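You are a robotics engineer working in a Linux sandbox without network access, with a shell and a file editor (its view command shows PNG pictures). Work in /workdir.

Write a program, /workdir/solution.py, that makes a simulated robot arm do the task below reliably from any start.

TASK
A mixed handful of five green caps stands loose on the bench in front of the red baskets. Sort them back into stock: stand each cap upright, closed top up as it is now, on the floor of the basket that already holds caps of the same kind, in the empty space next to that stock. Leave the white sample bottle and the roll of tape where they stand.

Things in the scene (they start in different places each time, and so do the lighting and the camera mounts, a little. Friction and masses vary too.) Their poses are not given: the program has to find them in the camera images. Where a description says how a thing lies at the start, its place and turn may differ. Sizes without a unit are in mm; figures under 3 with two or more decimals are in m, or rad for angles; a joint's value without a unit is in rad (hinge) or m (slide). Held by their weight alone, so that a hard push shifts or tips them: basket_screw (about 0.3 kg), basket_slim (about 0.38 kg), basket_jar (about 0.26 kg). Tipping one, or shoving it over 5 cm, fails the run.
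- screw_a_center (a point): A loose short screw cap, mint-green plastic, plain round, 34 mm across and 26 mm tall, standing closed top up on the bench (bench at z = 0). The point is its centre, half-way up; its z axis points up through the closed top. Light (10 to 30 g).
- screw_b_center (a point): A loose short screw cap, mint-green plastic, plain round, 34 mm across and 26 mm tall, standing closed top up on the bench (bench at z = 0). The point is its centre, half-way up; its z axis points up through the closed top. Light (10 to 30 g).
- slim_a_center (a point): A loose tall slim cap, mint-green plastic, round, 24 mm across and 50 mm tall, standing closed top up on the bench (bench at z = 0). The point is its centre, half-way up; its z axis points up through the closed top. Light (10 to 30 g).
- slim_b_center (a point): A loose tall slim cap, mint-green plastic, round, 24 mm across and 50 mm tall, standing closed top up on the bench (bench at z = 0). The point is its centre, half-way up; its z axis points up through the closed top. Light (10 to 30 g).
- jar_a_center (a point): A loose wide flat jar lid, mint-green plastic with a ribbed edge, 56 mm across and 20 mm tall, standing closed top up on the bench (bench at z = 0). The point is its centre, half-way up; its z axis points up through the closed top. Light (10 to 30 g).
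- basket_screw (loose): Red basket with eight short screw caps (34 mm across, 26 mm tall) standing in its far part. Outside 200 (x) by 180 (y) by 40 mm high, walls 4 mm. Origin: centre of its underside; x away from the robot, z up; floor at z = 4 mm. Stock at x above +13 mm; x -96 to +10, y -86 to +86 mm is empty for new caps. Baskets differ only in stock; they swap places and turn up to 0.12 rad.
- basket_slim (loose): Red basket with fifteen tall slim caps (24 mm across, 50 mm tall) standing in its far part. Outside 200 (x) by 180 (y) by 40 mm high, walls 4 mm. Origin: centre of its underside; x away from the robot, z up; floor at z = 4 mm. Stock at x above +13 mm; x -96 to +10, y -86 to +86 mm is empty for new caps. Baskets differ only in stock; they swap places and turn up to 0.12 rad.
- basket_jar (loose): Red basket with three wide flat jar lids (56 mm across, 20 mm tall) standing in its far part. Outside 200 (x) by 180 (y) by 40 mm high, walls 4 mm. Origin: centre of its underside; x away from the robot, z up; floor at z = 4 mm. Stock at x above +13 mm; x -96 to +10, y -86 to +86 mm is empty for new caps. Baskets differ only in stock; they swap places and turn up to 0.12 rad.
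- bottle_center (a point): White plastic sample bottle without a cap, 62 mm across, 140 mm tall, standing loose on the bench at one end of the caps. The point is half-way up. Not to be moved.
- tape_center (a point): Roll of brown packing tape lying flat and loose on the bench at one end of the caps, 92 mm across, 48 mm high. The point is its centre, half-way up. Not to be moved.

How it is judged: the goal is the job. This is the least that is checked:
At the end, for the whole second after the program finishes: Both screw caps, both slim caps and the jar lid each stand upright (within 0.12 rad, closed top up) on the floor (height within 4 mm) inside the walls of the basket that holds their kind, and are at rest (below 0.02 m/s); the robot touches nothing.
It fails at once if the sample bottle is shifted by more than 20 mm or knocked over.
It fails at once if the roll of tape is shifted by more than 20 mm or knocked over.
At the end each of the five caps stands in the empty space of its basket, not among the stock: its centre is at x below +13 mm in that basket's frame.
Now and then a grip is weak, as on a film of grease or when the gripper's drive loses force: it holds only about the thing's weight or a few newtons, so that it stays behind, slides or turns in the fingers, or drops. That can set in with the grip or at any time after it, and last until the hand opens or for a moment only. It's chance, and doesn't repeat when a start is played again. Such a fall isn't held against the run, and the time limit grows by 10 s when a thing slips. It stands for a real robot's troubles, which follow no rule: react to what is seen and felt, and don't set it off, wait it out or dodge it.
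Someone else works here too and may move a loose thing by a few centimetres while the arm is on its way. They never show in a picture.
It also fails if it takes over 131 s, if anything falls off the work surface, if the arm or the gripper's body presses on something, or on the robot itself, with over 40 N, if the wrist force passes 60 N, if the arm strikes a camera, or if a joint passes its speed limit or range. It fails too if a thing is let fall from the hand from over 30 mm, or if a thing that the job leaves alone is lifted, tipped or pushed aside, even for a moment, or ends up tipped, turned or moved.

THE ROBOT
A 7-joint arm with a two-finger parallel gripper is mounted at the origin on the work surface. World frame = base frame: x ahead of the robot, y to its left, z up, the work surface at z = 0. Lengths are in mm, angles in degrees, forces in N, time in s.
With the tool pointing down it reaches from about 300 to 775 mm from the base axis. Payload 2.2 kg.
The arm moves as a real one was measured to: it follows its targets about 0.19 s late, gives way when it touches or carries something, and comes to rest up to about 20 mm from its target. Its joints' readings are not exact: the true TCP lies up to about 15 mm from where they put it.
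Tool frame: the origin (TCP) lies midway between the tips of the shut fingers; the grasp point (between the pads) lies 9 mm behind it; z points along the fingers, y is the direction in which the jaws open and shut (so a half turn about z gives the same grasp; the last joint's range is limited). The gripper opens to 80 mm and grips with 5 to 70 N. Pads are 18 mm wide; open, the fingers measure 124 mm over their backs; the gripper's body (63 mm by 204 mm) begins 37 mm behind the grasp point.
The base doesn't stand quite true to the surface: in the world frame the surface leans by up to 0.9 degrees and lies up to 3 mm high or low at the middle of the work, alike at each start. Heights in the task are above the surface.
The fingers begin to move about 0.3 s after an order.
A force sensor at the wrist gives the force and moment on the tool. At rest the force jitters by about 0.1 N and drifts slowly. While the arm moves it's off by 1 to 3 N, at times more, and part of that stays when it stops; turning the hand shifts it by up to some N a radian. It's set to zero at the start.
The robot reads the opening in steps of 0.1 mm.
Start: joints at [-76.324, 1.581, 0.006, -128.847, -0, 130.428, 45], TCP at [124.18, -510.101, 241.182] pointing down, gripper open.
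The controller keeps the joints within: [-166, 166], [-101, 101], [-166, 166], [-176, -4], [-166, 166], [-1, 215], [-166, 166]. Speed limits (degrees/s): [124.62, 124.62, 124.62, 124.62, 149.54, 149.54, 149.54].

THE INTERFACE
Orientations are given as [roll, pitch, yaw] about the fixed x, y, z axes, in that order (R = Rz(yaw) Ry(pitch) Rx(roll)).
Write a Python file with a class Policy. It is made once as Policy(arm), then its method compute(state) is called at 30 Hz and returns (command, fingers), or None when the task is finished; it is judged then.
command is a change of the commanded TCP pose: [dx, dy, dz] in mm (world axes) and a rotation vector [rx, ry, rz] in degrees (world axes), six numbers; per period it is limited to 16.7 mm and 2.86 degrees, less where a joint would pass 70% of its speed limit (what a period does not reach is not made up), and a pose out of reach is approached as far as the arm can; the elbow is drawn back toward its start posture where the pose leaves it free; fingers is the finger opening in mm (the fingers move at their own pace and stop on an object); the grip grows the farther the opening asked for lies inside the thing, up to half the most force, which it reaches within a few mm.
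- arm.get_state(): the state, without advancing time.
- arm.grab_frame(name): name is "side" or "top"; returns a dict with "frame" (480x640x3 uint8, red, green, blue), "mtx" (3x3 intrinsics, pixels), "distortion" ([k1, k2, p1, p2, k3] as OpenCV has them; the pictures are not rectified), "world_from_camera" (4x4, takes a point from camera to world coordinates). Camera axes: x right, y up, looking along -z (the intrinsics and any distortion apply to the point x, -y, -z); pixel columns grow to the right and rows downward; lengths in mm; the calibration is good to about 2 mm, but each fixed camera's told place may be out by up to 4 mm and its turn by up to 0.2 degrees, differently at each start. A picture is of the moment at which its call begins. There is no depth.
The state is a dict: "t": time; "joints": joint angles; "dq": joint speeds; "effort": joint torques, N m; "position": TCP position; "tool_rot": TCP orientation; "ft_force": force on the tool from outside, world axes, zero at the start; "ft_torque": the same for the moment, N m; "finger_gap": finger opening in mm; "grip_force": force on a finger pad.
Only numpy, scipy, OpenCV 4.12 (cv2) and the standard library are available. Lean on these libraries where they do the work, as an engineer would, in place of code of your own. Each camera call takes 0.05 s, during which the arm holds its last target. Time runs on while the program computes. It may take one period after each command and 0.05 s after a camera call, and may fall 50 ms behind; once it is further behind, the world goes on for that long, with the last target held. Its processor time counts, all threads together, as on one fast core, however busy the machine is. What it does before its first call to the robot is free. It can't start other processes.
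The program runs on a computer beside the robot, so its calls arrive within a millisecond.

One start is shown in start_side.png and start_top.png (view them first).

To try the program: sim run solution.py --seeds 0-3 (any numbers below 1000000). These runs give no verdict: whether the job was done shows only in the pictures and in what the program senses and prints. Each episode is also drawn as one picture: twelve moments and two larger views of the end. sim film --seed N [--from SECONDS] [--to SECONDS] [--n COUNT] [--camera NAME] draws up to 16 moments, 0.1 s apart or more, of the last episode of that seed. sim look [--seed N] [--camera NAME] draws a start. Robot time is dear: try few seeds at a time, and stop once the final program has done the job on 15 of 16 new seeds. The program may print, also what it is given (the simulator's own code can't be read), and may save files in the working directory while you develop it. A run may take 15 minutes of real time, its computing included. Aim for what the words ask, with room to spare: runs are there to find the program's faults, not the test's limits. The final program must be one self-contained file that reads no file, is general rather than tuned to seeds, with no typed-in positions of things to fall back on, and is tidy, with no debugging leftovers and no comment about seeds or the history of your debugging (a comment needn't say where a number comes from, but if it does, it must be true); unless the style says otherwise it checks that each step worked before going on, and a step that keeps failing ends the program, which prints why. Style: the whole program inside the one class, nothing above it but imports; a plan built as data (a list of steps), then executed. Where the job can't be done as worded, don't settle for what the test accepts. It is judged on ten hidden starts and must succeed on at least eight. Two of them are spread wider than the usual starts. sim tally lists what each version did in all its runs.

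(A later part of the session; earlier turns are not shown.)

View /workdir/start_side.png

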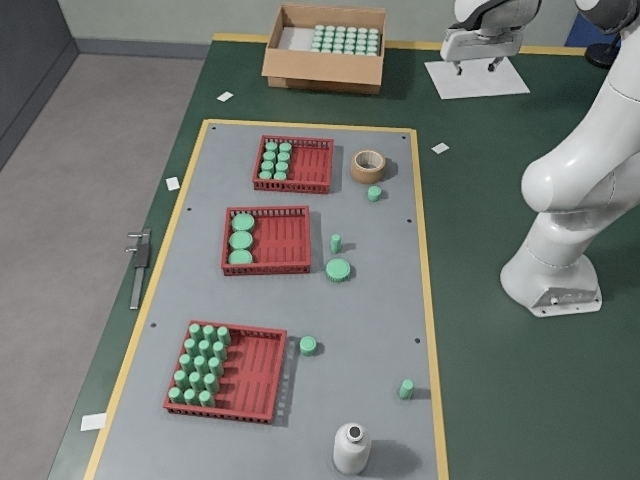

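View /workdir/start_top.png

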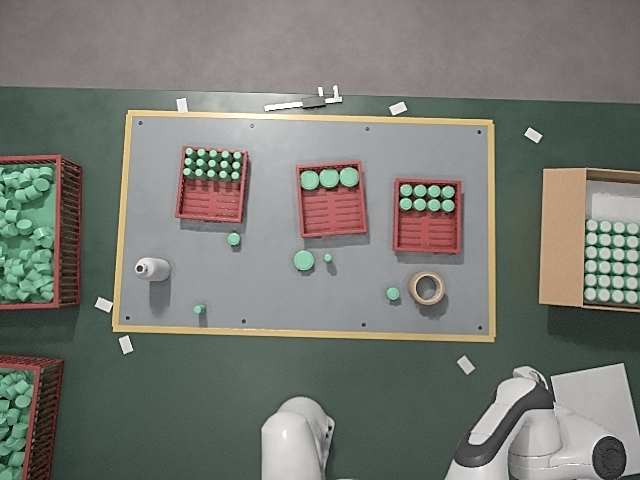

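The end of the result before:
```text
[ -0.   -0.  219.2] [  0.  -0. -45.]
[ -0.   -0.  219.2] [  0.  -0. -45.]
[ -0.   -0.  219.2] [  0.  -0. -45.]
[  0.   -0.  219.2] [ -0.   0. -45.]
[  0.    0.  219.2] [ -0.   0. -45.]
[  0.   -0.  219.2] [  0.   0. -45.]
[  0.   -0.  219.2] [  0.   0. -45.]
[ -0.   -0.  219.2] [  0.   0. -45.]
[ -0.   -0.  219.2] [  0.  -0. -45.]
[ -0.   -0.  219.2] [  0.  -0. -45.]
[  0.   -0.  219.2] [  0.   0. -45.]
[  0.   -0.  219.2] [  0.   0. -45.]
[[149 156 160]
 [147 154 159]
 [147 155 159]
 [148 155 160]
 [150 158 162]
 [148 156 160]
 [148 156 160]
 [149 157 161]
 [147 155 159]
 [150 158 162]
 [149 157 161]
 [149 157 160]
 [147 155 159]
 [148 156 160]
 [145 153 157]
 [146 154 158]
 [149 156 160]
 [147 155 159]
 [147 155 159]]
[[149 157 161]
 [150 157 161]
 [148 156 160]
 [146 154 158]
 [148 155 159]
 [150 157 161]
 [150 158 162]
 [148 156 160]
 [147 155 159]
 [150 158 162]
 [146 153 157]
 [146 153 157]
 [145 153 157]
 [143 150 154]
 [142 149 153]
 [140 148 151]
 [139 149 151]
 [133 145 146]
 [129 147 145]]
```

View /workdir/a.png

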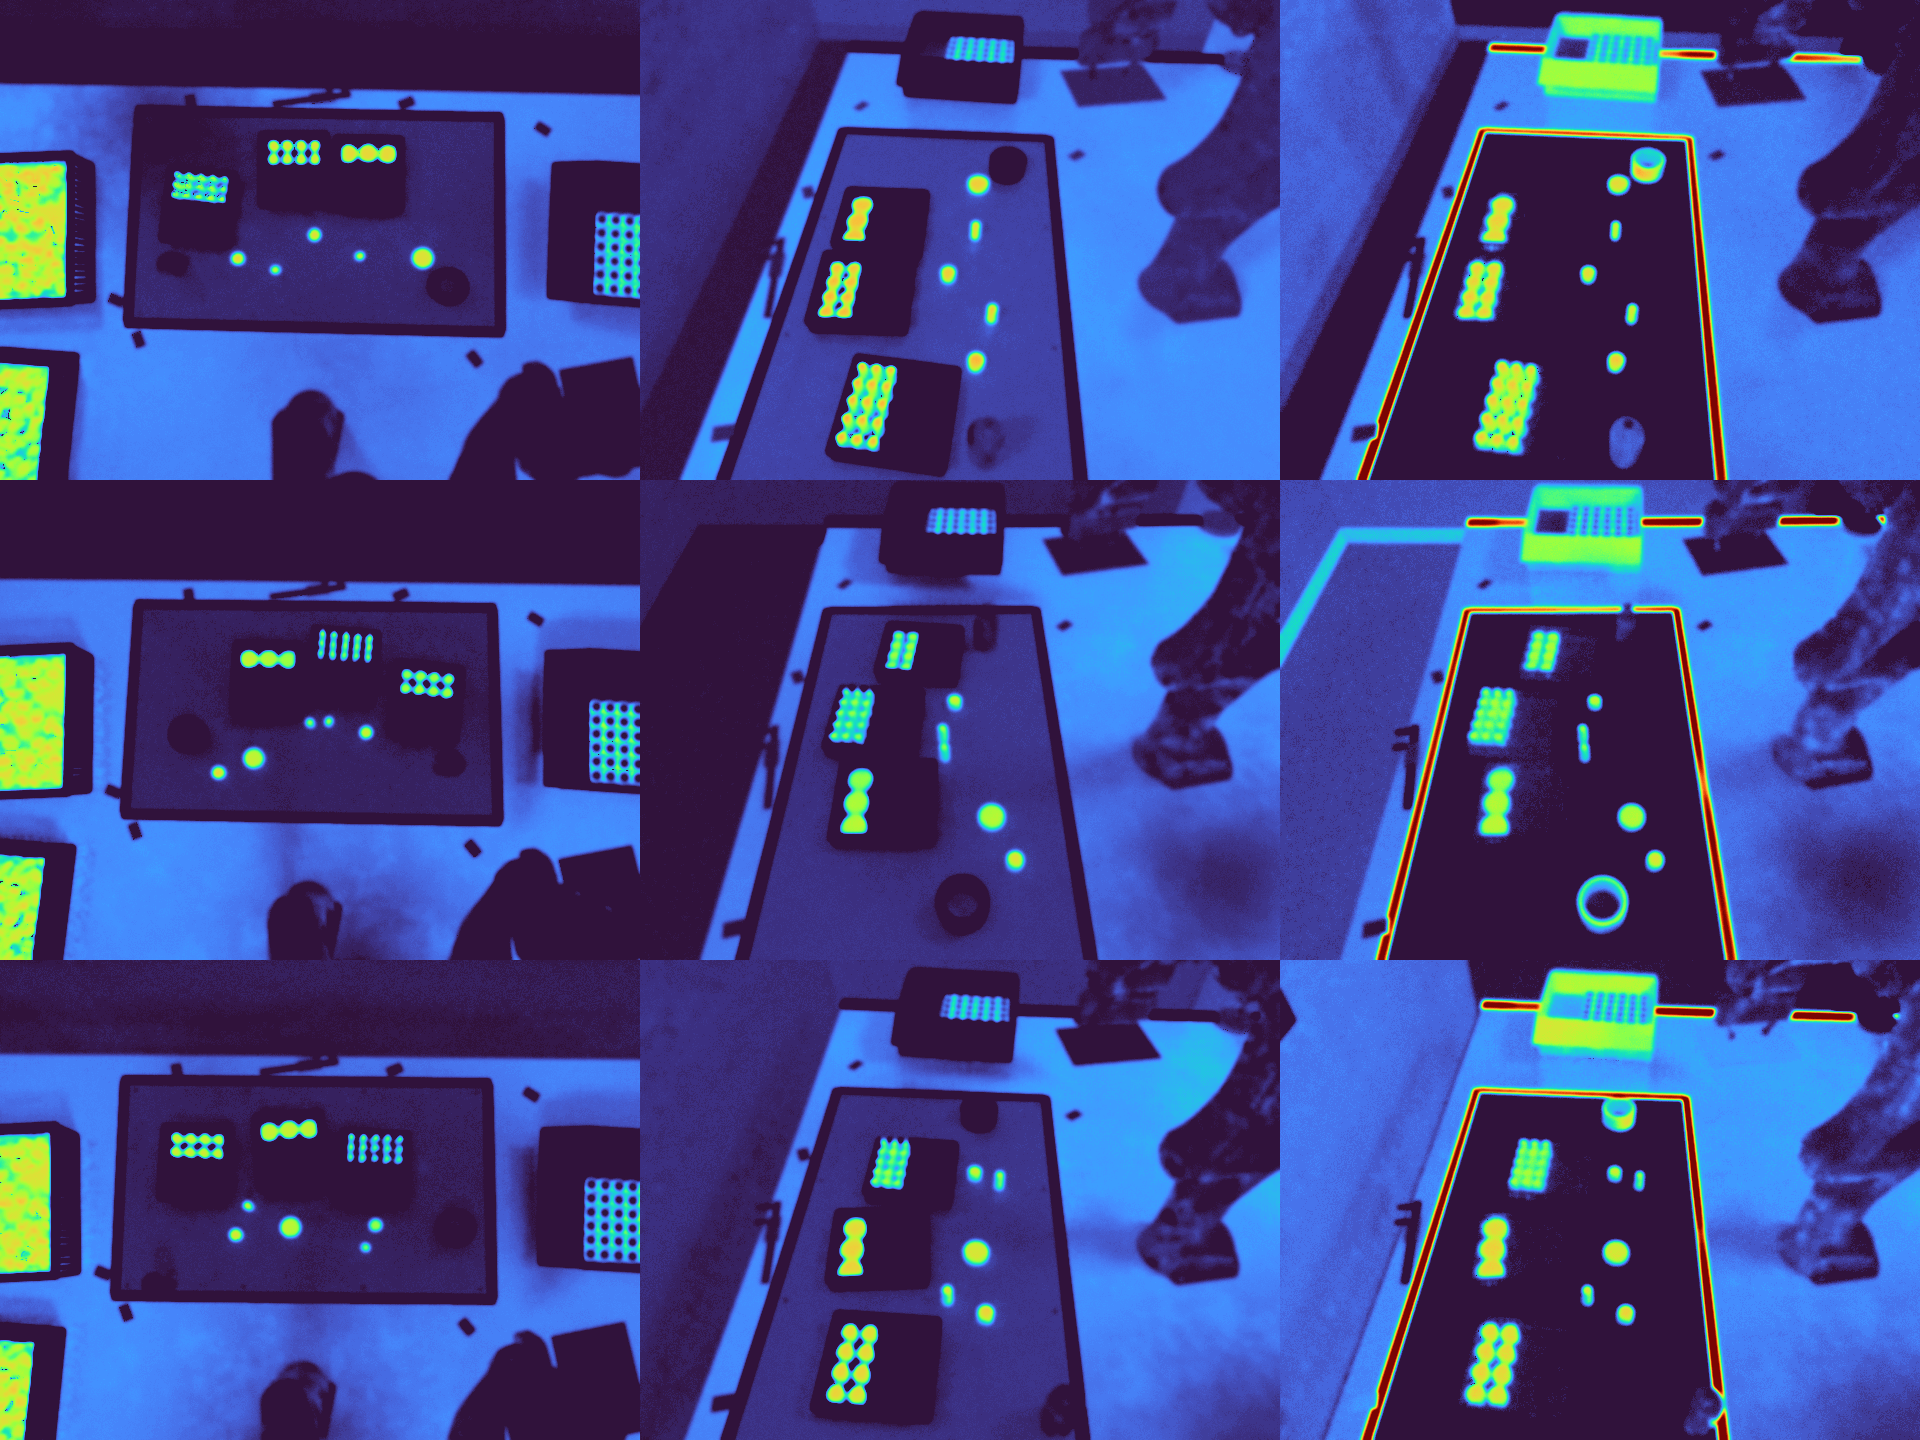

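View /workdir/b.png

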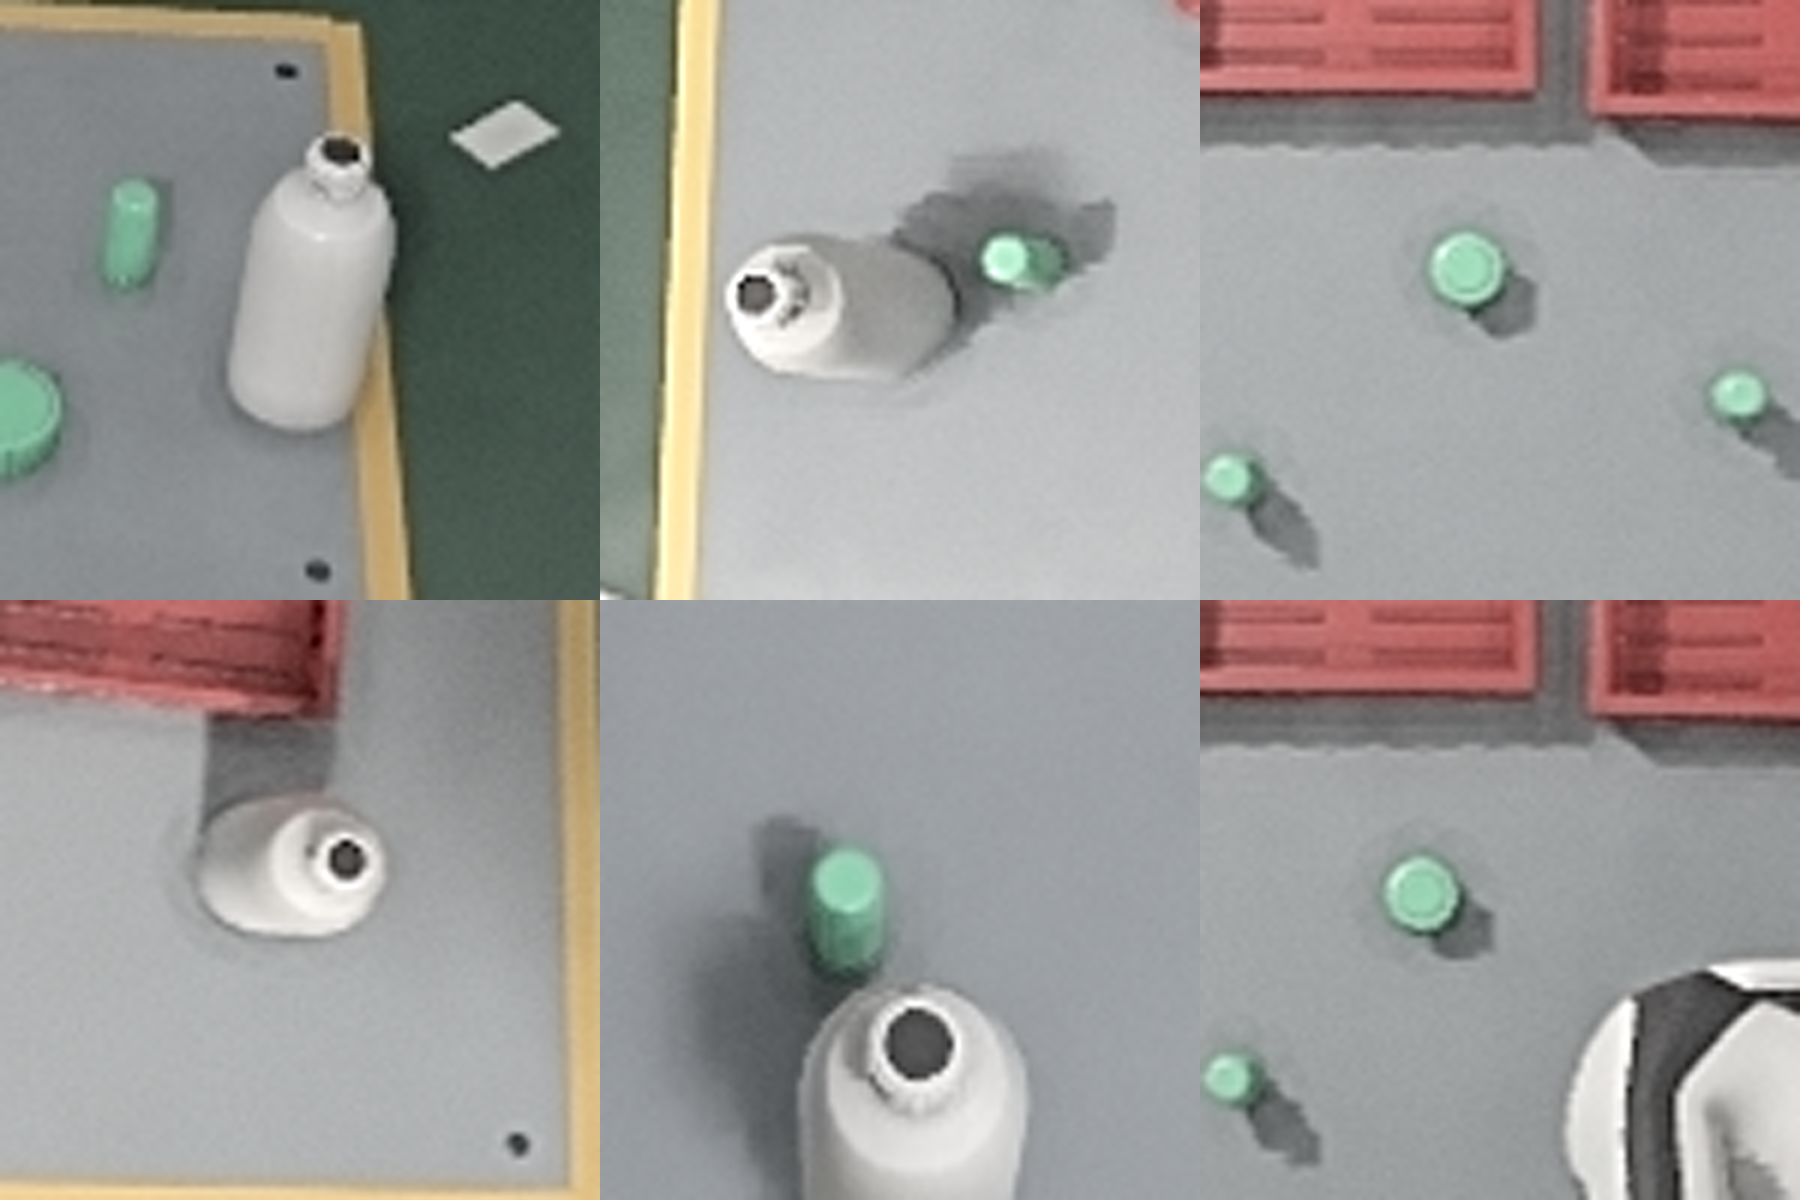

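```bash
cd /workdir; cat > head.txt <<'E'
import collections
import itertools

import cv2
import numpy as np
from scipy import ndimage, optimize
from scipy.spatial.transform import Rotation


class Policy:
    """Sorts the loose caps into their baskets.

    Work is done in the bench frame: the cameras' world frame, levelled so that the bench is
    z = 0. A hand pose is [x, y, z, yaw, tilt] in mm and degrees; tilt is about the jaws' axis
    and leans the hand toward its yaw direction. The steps are generators that yield one
    motion command per period.
    """

    class StepFailed(Exception):
        """A step did not have the effect it should have."""

    # Per kind: radius, height, number of loose ones, height of the fingertips when gripping.
    Kind = collections.namedtuple("Kind", "radius height count grip_z")
    KINDS = {"screw": Kind(17, 26, 2, 8), "slim": Kind(12, 50, 2, 26), "jar": Kind(28, 20, 1, 7)}
    BASKET_HALF = np.array([100.0, 90.0])
    BASKET_HEIGHT, FLOOR, STOCK_X = 40.0, 4.0, 13.0
    TAPE_RADIUS, TAPE_HEIGHT = 46.0, 48.0
    BOTTLE_RADIUS, BOTTLE_HEIGHT = 31.0, 140.0
    NECK_RADIUS, SHOULDER_HEIGHT = 17.0, 122.0
    UP = np.array([0.0, 0.0, 1.0])

    # The arm's modified Denavit-Hartenberg table (a, d, alpha) and joint limits.
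    DH = ((0, 333, 0), (0, 0, -90), (0, 316, 90), (82.5, 0, 90), (-82.5, 384, -90), (0, 0, 90),
          (88, 0, 90))
    WRIST_TO_TCP = 219.2
    LIMITS = np.array([[-166, 166], [-101, 101], [-166, 166], [-176, -4], [-166, 166], [-1, 215],
                       [-166, 166]])

E
cat > vision.txt <<'E'
    # ------------------------------------------------------------------ geometry

    @staticmethod
    def _turn(xy, degrees):
        """Rotates 2-vectors; broadcasts over both arguments."""
        xy, angle = np.asarray(xy, float), np.radians(degrees)
        cos, sin = np.cos(angle), np.sin(angle)
        return np.stack([cos * xy[..., 0] - sin * xy[..., 1],
                         sin * xy[..., 0] + cos * xy[..., 1]], axis=-1)

    @staticmethod
    def _grid(*axes):
        return np.stack(np.meshgrid(*axes, indexing="ij"), axis=-1).reshape(-1, len(axes))

    def _cylinder(self, centre, radius, height, axis=UP):
        """Points on a cylinder's two rims."""
        u = np.cross(axis, self.UP) if abs(axis[2]) < 0.9 else np.array([1.0, 0.0, 0.0])
        angle = np.linspace(0, 2 * np.pi, 20, endpoint=False)[:, None]
        rim = radius * (np.cos(angle) * u + np.sin(angle) * np.cross(axis, u))
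        return centre + np.vstack([rim + axis * height / 2, rim - axis * height / 2])

    def _cap_shape(self, cap):
        kind = self.KINDS[cap["kind"]]
        return self._cylinder(cap["centre"], kind.radius, kind.height, cap["axis"])

    def _basket_shape(self, basket, x=(-100, 100), y=(-90, 90), z=(0, BASKET_HEIGHT)):
        """Corners of a box given in a basket's frame; a basket is [x, y, turn]."""
        corners = self._grid(x, y, z).astype(float)
        corners[:, :2] = basket[:2] + self._turn(corners[:, :2], basket[2])
        return corners

    def _in_basket_frame(self, basket, xy):
        return self._turn(np.asarray(xy)[..., :2] - basket[:2], -basket[2])

    def _basket_at(self, xy):
        """The kind of the basket that a point lies in, or None."""
        for name, basket in self.baskets.items():
            if np.all(np.abs(self._in_basket_frame(basket, xy)) < self.BASKET_HALF):
                return name
        return None

    def _floor_at(self, xy):
        return self.FLOOR if self._basket_at(xy) else 0.0

    # ------------------------------------------------------------------ cameras

    @staticmethod
    def _project(view, points):
        pose, mtx = view["pose"], view["mtx"]
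        local = (points - pose[:3, 3]) @ pose[:3, :3]
        x, y = local[..., 0] / -local[..., 2], local[..., 1] / local[..., 2]
        k1, k2, p1, p2, k3 = view["distortion"]
        r2 = x * x + y * y
        radial = 1 + r2 * (k1 + r2 * (k2 + r2 * k3)) + 2 * (p1 * y + p2 * x)
        return np.stack([mtx[0, 0] * (x * radial + p2 * r2) + mtx[0, 2],
                         mtx[1, 1] * (y * radial + p1 * r2) + mtx[1, 2]], axis=-1)

    @staticmethod
    def _unproject(view, pixels, z):
        """Where the pixels' rays meet the level z, one row per pixel."""
        pixels = np.asarray(pixels, float).reshape(-1, 1, 2)
        flat = cv2.undistortPoints(pixels, view["mtx"], view["distortion"])[:, 0]
        rays = np.c_[flat[:, 0], -flat[:, 1], -np.ones(len(flat))] @ view["pose"][:3, :3].T
        eye = view["pose"][:3, 3]
        return eye + rays * ((z - eye[2]) / rays[:, 2:])

    @staticmethod
    def _sample(image, pixels):
        pixels = pixels.astype(np.float32)
        return cv2.remap(image, pixels[..., 0], pixels[..., 1], cv2.INTER_LINEAR)

    def _silhouette(self, view, points, grow=0):
        """Mask of a convex body, grown by some pixels."""
        mask = np.zeros(view["frame"].shape[:2], np.uint8)
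        hull = cv2.convexHull(np.round(self._project(view, points)).astype(np.int32))
        cv2.fillConvexPoly(mask, hull, 1)
        if grow:
            cv2.polylines(mask, [hull], True, 1, 2 * grow)
        return mask.astype(bool)

    def _take_pictures(self):
        """Both cameras' pictures, each with maps of how green, red, brown and dark it is."""
        self.views = {name: dict(self.arm.grab_frame(name)) for name in ("top", "side")}
        for name, view in self.views.items():
            view["pose"] = self.camera_fix[name] @ view["world_from_camera"]
            r, g, b = cv2.split(view["frame"].astype(np.float32) * self.white_balance[name])
            view["green"] = np.maximum(np.minimum(g - r, 2 * (g - b)), 0)
            view["green_on_red"] = 2 * (g - b)
            view["red"] = np.maximum(r - g - 1.5 * np.abs(g - b), 0)
            view["brown"] = np.maximum(np.minimum(g - b, 3 * (r - g)), 0)
            view["yellow"] = np.where(r > g - 15, g - b, 0)
            view["dark"] = 255 - g

    def _sees(self, view, point, radius, spheres):
        """Whether a ball lies within the picture and is hidden by none of the spheres."""
        pixel = self._project(view, point)
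        size = np.array(view["frame"].shape[1::-1])
        if np.any(pixel < 12) or np.any(pixel > size - 12):
            return False
        ray = view["pose"][:3, 3] - point
        ray /= np.linalg.norm(ray)
        offset = spheres[:, :3] - point
        miss = np.linalg.norm(offset - np.maximum(offset @ ray, 0)[:, None] * ray, axis=1)
        return bool(np.all(miss > spheres[:, 3] + radius))

    def _blockers(self, joints):
        """Spheres [x, y, z, radius] that cover the arm and the bottle."""
        bottle = [[*self.bottle, z, self.BOTTLE_RADIUS] for z in (30, 60, 95)]
        return np.vstack([self._arm_spheres(joints), bottle])

    # ------------------------------------------------------------------ outline fitting

    def _outline(self, view, corners, count):
        """Points spread along a convex body's outline in a picture, and the outward normals."""
        pixels = self._project(view, corners)
        hull = cv2.convexHull(pixels.astype(np.float32), returnPoints=False)[:, 0]
        hull = np.r_[hull, hull[0]]
        edges = np.diff(pixels[hull], axis=0)
        lengths = np.linalg.norm(edges, axis=1)
        ends = np.r_[0, np.cumsum(lengths)]
        along = (np.arange(count) + 0.5) * ends[-1] / count
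        edge = np.searchsorted(ends, along) - 1
        points = np.column_stack([np.interp(along, ends, c) for c in corners[hull].T])
        return points, edges[edge, ::-1] * [1, -1] / lengths[edge, None]

    def _fit_outline(self, views, signal, corners, reaches, count=28, turns=False, depth=1.5):
        """Shifts (and turns) a convex body to where the signal falls most across its outline.

        Searches a grid of each of the reaches in turn. Returns the best [dx, dy, turn] and
        the fall at each point of the outline, one row per view.
        """
        pivot = corners[:, :2].mean(axis=0)
        outlines = [self._outline(view, corners, count) for view in views]
        best = np.zeros(3)
        for reach in reaches:
            steps = np.linspace(-reach, reach, 9)
            trials = best + self._grid(steps, steps, steps[::2] / 5 if turns else [0])
            falls = []
            for view, (points, normals) in zip(views, outlines):
                moved = np.tile(points, (len(trials), 1, 1))
                moved[..., :2] = (self._turn(points[:, :2] - pivot, trials[:, 2:])
                                  + pivot + trials[:, None, :2])
                pixels = self._project(view, moved)
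                falls.append(self._sample(view[signal], pixels - depth * normals)
                             - self._sample(view[signal], pixels + depth * normals))
            falls = np.array(falls)
            winner = falls.sum(axis=(0, 2)).argmax()
            best = trials[winner]
        return best, falls[:, winner]

    # ------------------------------------------------------------------ finding things

    def _find_mat(self):
        """Finds the grey mat by its yellow border, and balances the colours on it."""
        top = self.views["top"]
        contours, _ = cv2.findContours((top["yellow"] > 35).astype(np.uint8), cv2.RETR_EXTERNAL,
                                       cv2.CHAIN_APPROX_SIMPLE)
        if not contours:
            raise self.StepFailed("the mat is not in the picture")
        self.mat = self._unproject(top, max(map(cv2.convexHull, contours), key=cv2.contourArea), 0)
        for name, view in self.views.items():
            grey = np.median(view["frame"][self._silhouette(view, self.mat)], axis=0)
            self.white_balance[name] = (grey.mean() / grey).astype(np.float32)

    def _dark_spots(self, view, size):
        """Pixels and depths of the dark spots of about this width that are light all round."""
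        dark = cv2.GaussianBlur(view["dark"], (0, 0), size / 5)
        ring = np.zeros((2 * size + 1, 2 * size + 1), np.uint8)
        cv2.circle(ring, (size, size), round(0.7 * size), 1)
        depth = dark - cv2.dilate(view["dark"], ring)
        depth[(view["red"] > 10) | (view["green"] > 20)] = 0
        labels, count = ndimage.label(depth > 20)
        index = np.arange(1, count + 1)
        pixels = np.reshape(ndimage.center_of_mass(depth, labels, index), (-1, 2))[:, ::-1]
        return pixels, np.array(ndimage.maximum(depth, labels, index))

    def _on_mat(self, points):
        """How far inside the mat's edge the points lie."""
        edge = self.mat[:, :2].astype(np.float32)
        return np.array([cv2.pointPolygonTest(edge, (x, y), True) for x, y in points[:, :2]])

    def _level_cameras(self):
        """Corrects the camera poses so that both put the mat's screws on z = 0, at one place."""
        top, side = self.views["top"], self.views["side"]
        spots = [self._dark_spots(view, 7)[0] for view in (top, side)]
        if min(map(len, spots)) == 0:
            raise self.StepFailed("the mat's screws are not in both pictures")
        places = [self._unproject(view, pixels, 0) for view, pixels in zip((top, side), spots)]
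        apart = np.linalg.norm(places[0][:, None] - places[1], axis=2)
        paired = (apart.min(axis=1) < 25) & (self._on_mat(places[0]) > 0)
        if paired.sum() < 3:
            raise self.StepFailed("too few of the mat's screws are in both pictures")
        spots = spots[0][paired], spots[1][apart.argmin(axis=1)[paired]]
        middle = self.mat.mean(axis=0)

        def rigid(shift, turn, pivot):
            matrix = np.eye(4)
            matrix[:3, :3] = Rotation.from_rotvec(turn, degrees=True).as_matrix()
            matrix[:3, 3] = pivot + shift - matrix[:3, :3] @ pivot
            return matrix

        def corrections(x):
            level = rigid(2 * x[0] * self.UP, [0.5 * x[1], 0.5 * x[2], 0], middle)
            return level, [level @ rigid(2.3 * own[:3], 0.1 * own[3:], view["pose"][:3, 3])
                           for view, own in ((top, x[3:9]), (side, x[9:]))]

        def misfit(x):
            a, b = (self._unproject({**view, "pose": fix @ view["pose"]}, pixels, 0)
                    for view, fix, pixels in zip((top, side), corrections(x)[1], spots))
            return np.r_[(a - b)[:, :2].ravel() / 0.7, x]

        fit = optimize.least_squares(misfit, np.zeros(15), loss="soft_l1", f_scale=2, ftol=1e-3)
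        self.level, (self.camera_fix["top"], self.camera_fix["side"]) = corrections(fit.x)

    def _find_bottle(self, near=None):
        """The bottle's place from its dark mouth, or None if that is not seen."""
        top = self.views["top"]
        pixels, depth = self._dark_spots(top, 6)
        if len(pixels) == 0:
            return None
        places = self._unproject(top, pixels, self.BOTTLE_HEIGHT)
        ring = pixels[:, None] + self._turn([4.3, 0], np.arange(0, 360, 30))
        whiteness = 255 - np.median(self._sample(top["dark"], ring), axis=1)
        core = pixels[:, None] + self._turn([2.3, 0], np.arange(0, 360, 30))
        contrast = whiteness - 255 + np.median(self._sample(top["dark"], core), axis=1)
        possible = (self._on_mat(places) > -30) & (contrast > 70)
        if near is not None:
            possible &= np.linalg.norm(places[:, :2] - near, axis=1) < 60
        return places[(contrast * possible).argmax(), :2] if possible.any() else None

    def _find_tape(self, near=None):
        """The tape's place from its brown outline, or None if too little of that is seen."""
        top = self.views["top"]
        if near is None:
            inner = cv2.erode(self._silhouette(top, self.mat).astype(np.uint8), np.ones((21, 21)))
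            brown = cv2.blur(top["brown"] * inner, (35, 35))
            near = self._unproject(top, cv2.minMaxLoc(brown)[3], self.TAPE_HEIGHT / 2)[0, :2]
        shape = self._cylinder([*near, self.TAPE_HEIGHT / 2], self.TAPE_RADIUS, self.TAPE_HEIGHT)
        shift, falls = self._fit_outline(self.views.values(), "brown", shape, (32, 8, 2))
        return near + shift[:2] if (falls > 6).mean(axis=1).max() > 0.7 else None

    def _refit_basket(self, basket):
        """The basket's pose from what shows of its outline, or None if that is too little."""
        shift, falls = self._fit_outline(self.views.values(), "red", self._basket_shape(basket),
                                         (40, 12, 4), count=48, turns=True, depth=2.0)
        return basket + shift if (falls > 15).mean() > 0.4 else None

    def _find_baskets(self):
        """Finds the three baskets and tells them apart by the pattern of their stock."""
        top, cell = self.views["top"], 4.0
        low, high = self.mat.min(axis=0) - 40, self.mat.max(axis=0) + 40
        xs, ys = np.arange(low[0], high[0], cell), np.arange(low[1], high[1], cell)
        pixels = self._project(top, self._grid(xs, ys, [30.0])).reshape(len(xs), len(ys), 2)
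        filled = self._sample(np.minimum(top["red"] + top["green"], 20), pixels) / 20
        found = []
        for _ in self.KINDS:
            cover = cv2.blur(filled, tuple(int(n) for n in 2 * self.BASKET_HALF[::-1] / cell))
            column, row = cv2.minMaxLoc(cover)[3]
            basket = np.array([xs[row], ys[column], 0.0])
            for _ in range(2):
                basket = self._refit_basket(basket)
                if basket is None:
                    raise self.StepFailed("fewer than three baskets found")
            found.append(basket)
            inside = np.abs(self._in_basket_frame(basket, self._grid(xs, ys))) < self.BASKET_HALF
            filled[inside.all(axis=1).reshape(filled.shape)] = -1
        names = list(self.KINDS)
        match = [[self._stock_match(basket, name) for name in names] for basket in found]
        rows, columns = optimize.linear_sum_assignment(match, maximize=True)
        self.baskets = {names[column]: found[row] for row, column in zip(rows, columns)}

    def _stock_match(self, basket, name):
        """How strongly the stock repeats across the basket as rows of this kind would."""
        top, kind = self.views["top"], self.KINDS[name]
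        xs, ys = np.arange(16.0, 94, 3), np.arange(-84.0, 85, 3)
        points = self._basket_shape(basket, xs, ys, [self.FLOOR + kind.height])
        pixels = self._project(top, points).reshape(len(xs), len(ys), 2)
        profile = self._sample(top["green_on_red"], pixels).mean(axis=0)
        per_row = {"screw": 4, "slim": 5, "jar": 3}[name]
        pitches = np.linspace(0.9, 1.03, 6)[:, None] * 172 / per_row
        return np.abs(np.exp(2j * np.pi * ys / pitches) @ (profile - profile.mean())).max()

    def _cap_signal(self):
        """Adds to each view a map of the green that can belong to a loose cap."""
        for name, view in self.views.items():
            bench = self.bench_green.setdefault(name, cv2.dilate(view["green"], np.ones((5, 5))))
            green = np.where(self._silhouette(view, self.mat), view["green"],
                             np.maximum(view["green"] - bench, 0))
            for basket in self.baskets.values():
                inside = self._silhouette(view, self._basket_shape(basket))
                green[inside] = np.maximum(view["green_on_red"][inside], 0)
            for kind, basket in self.baskets.items():
                top = self.FLOOR + self.KINDS[kind].height
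                stock = self._basket_shape(basket, x=(self.STOCK_X, 100), z=(0, top))
                green[self._silhouette(view, stock, grow=2)] = 0
            view["cap"] = green

    def _fit_cap(self, views, name, axis, xy, reaches):
        """The best place near xy for a cap of one kind and attitude, and the fit's score."""
        kind = self.KINDS[name]
        z = self._floor_at(xy) + (kind.height / 2 if axis[2] else kind.radius)
        cap = {"kind": name, "axis": axis, "centre": np.array([*xy, z])}
        shift, falls = self._fit_outline(views, "cap", self._cap_shape(cap), reaches)
        cap["centre"][:2] += shift[:2]
        cap["score"] = falls.mean()
        cap["support"] = np.percentile(falls, 25, axis=1).max()
        return cap

    def _detect_caps(self):
        """All loose caps in clear view of a camera."""
        self._cap_signal()
        blockers = self._blockers(self.state["joints"])
        rest = {name: cv2.GaussianBlur(view["cap"], (0, 0), 2) for name, view in self.views.items()}
        found = []
        for name, view in self.views.items():
            for _ in range(10):
                _, peak, _, pixel = cv2.minMaxLoc(rest[name])
                if peak < 22:
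                    break
                cap = self._identify(view, pixel, blockers)
                cv2.circle(rest[name], pixel, 8, 0, -1)
                if cap is None:
                    continue
                found.append(cap)
                for other, other_view in self.views.items():
                    rest[other][self._silhouette(other_view, self._cap_shape(cap), grow=3)] = 0
        return found

    def _identify(self, view, pixel, blockers):
        """The cap that best explains the green round a pixel, or None if none does."""
        point = self._unproject(view, pixel, 20)[0]
        if not self._sees(view, point, 15, blockers):
            return None
        views = [v for v in self.views.values() if self._sees(v, point, 15, blockers)]
        fits = [self._fit_cap(views, name, self.UP, point[:2], (20, 4, 1)) for name in self.KINDS]
        cap = max(fits, key=lambda fit: fit["score"])
        cap["all"] = [round(f["score"]) for f in fits]
        return cap if cap["support"] > 9 else None
E
cat > tv.py <<'E'
import pickle,time,sys,numpy as np,cv2
np.set_printoptions(precision=1,suppress=True,linewidth=160)
exec(open('head.txt').read()+open('vision.txt').read())
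class Arm:
    def __init__(s,F): s.F=F
    def grab_frame(s,n): return s.F[n]
ims=[]
for k in range(8):
    F,st=pickle.load(open(f'd/s{k}.pk','rb'))
    p=Policy(); p.arm=Arm(F); p.state=st; p.camera_fix={n:np.eye(4) for n in F}; p.white_balance={n:np.ones(3,np.float32) for n in F}; p.bench_green={}
    p._arm_spheres=lambda q:np.zeros((0,4))
    t=time.time(); p._take_pictures(); p._find_mat(); p._level_cameras(); p._take_pictures(); t1=time.time()
    p.bottle=p._find_bottle(); p.tape=p._find_tape(); p._find_baskets(); t2=time.time(); caps=p._detect_caps(); t3=time.time()
    print(k,'t',round(t1-t,2),round(t2-t1,2),round(t3-t2,2),'level',p.level[2]*[1000,1000,1,1],'bottle',p.bottle,'tape',p.tape,p.baskets)
    print('  match',[[round(p._stock_match(b,n)) for n in p.KINDS] for b in p.baskets.values()])
    for c in caps:
        d=[p._fit_cap([v],c['kind'],p.UP,c['centre'][:2],(4,1))['centre']-c['centre'] for v in p.views.values()]
        print('  ',c['kind'],c['centre'],round(c['support']),c['all'],(d[0]-d[1])[:2],round(np.linalg.norm(c['centre'][:2]-p.bottle)))
    row=[]
    for n,v in p.views.items():
        im=cv2.resize(v['frame'][:,:,::-1],None,fx=2,fy=2,interpolation=cv2.INTER_CUBIC)
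        sh=[p._cap_shape(c) for c in caps]+[p._basket_shape(b) for b in p.baskets.values()]+[p._cylinder([*p.tape,24],46,48),p._cylinder([*p.bottle,61],31,122),p._cylinder([*p.bottle,131],17,18)]
        for s in sh: cv2.polylines(im,[cv2.convexHull(((p._project(v,s)*2+.5)*16).astype(np.int32))],True,(255,0,0),1,cv2.LINE_AA,4)
        row.append(im[200:960,200:1000])
    ims.append(np.hstack(row))
cv2.imwrite('a.png',np.vstack([ims[1],ims[2]]))
E
python3 tv.py
```

View /workdir/a.png

```text
Traceback (most recent call last):
  File "/workdir/tv.py", line 13, in <module>
    p.bottle=p._find_bottle(); p.tape=p._find_tape(); p._find_baskets(); t2=time.time(); caps=p._detect_caps(); t3=time.time()
                                                                                              ~~~~~~~~~~~~~~^^
  File "<string>", line 350, in _detect_caps
  File "<string>", line 146, in _blockers
TypeError: Value after * must be an iterable, not NoneType
```

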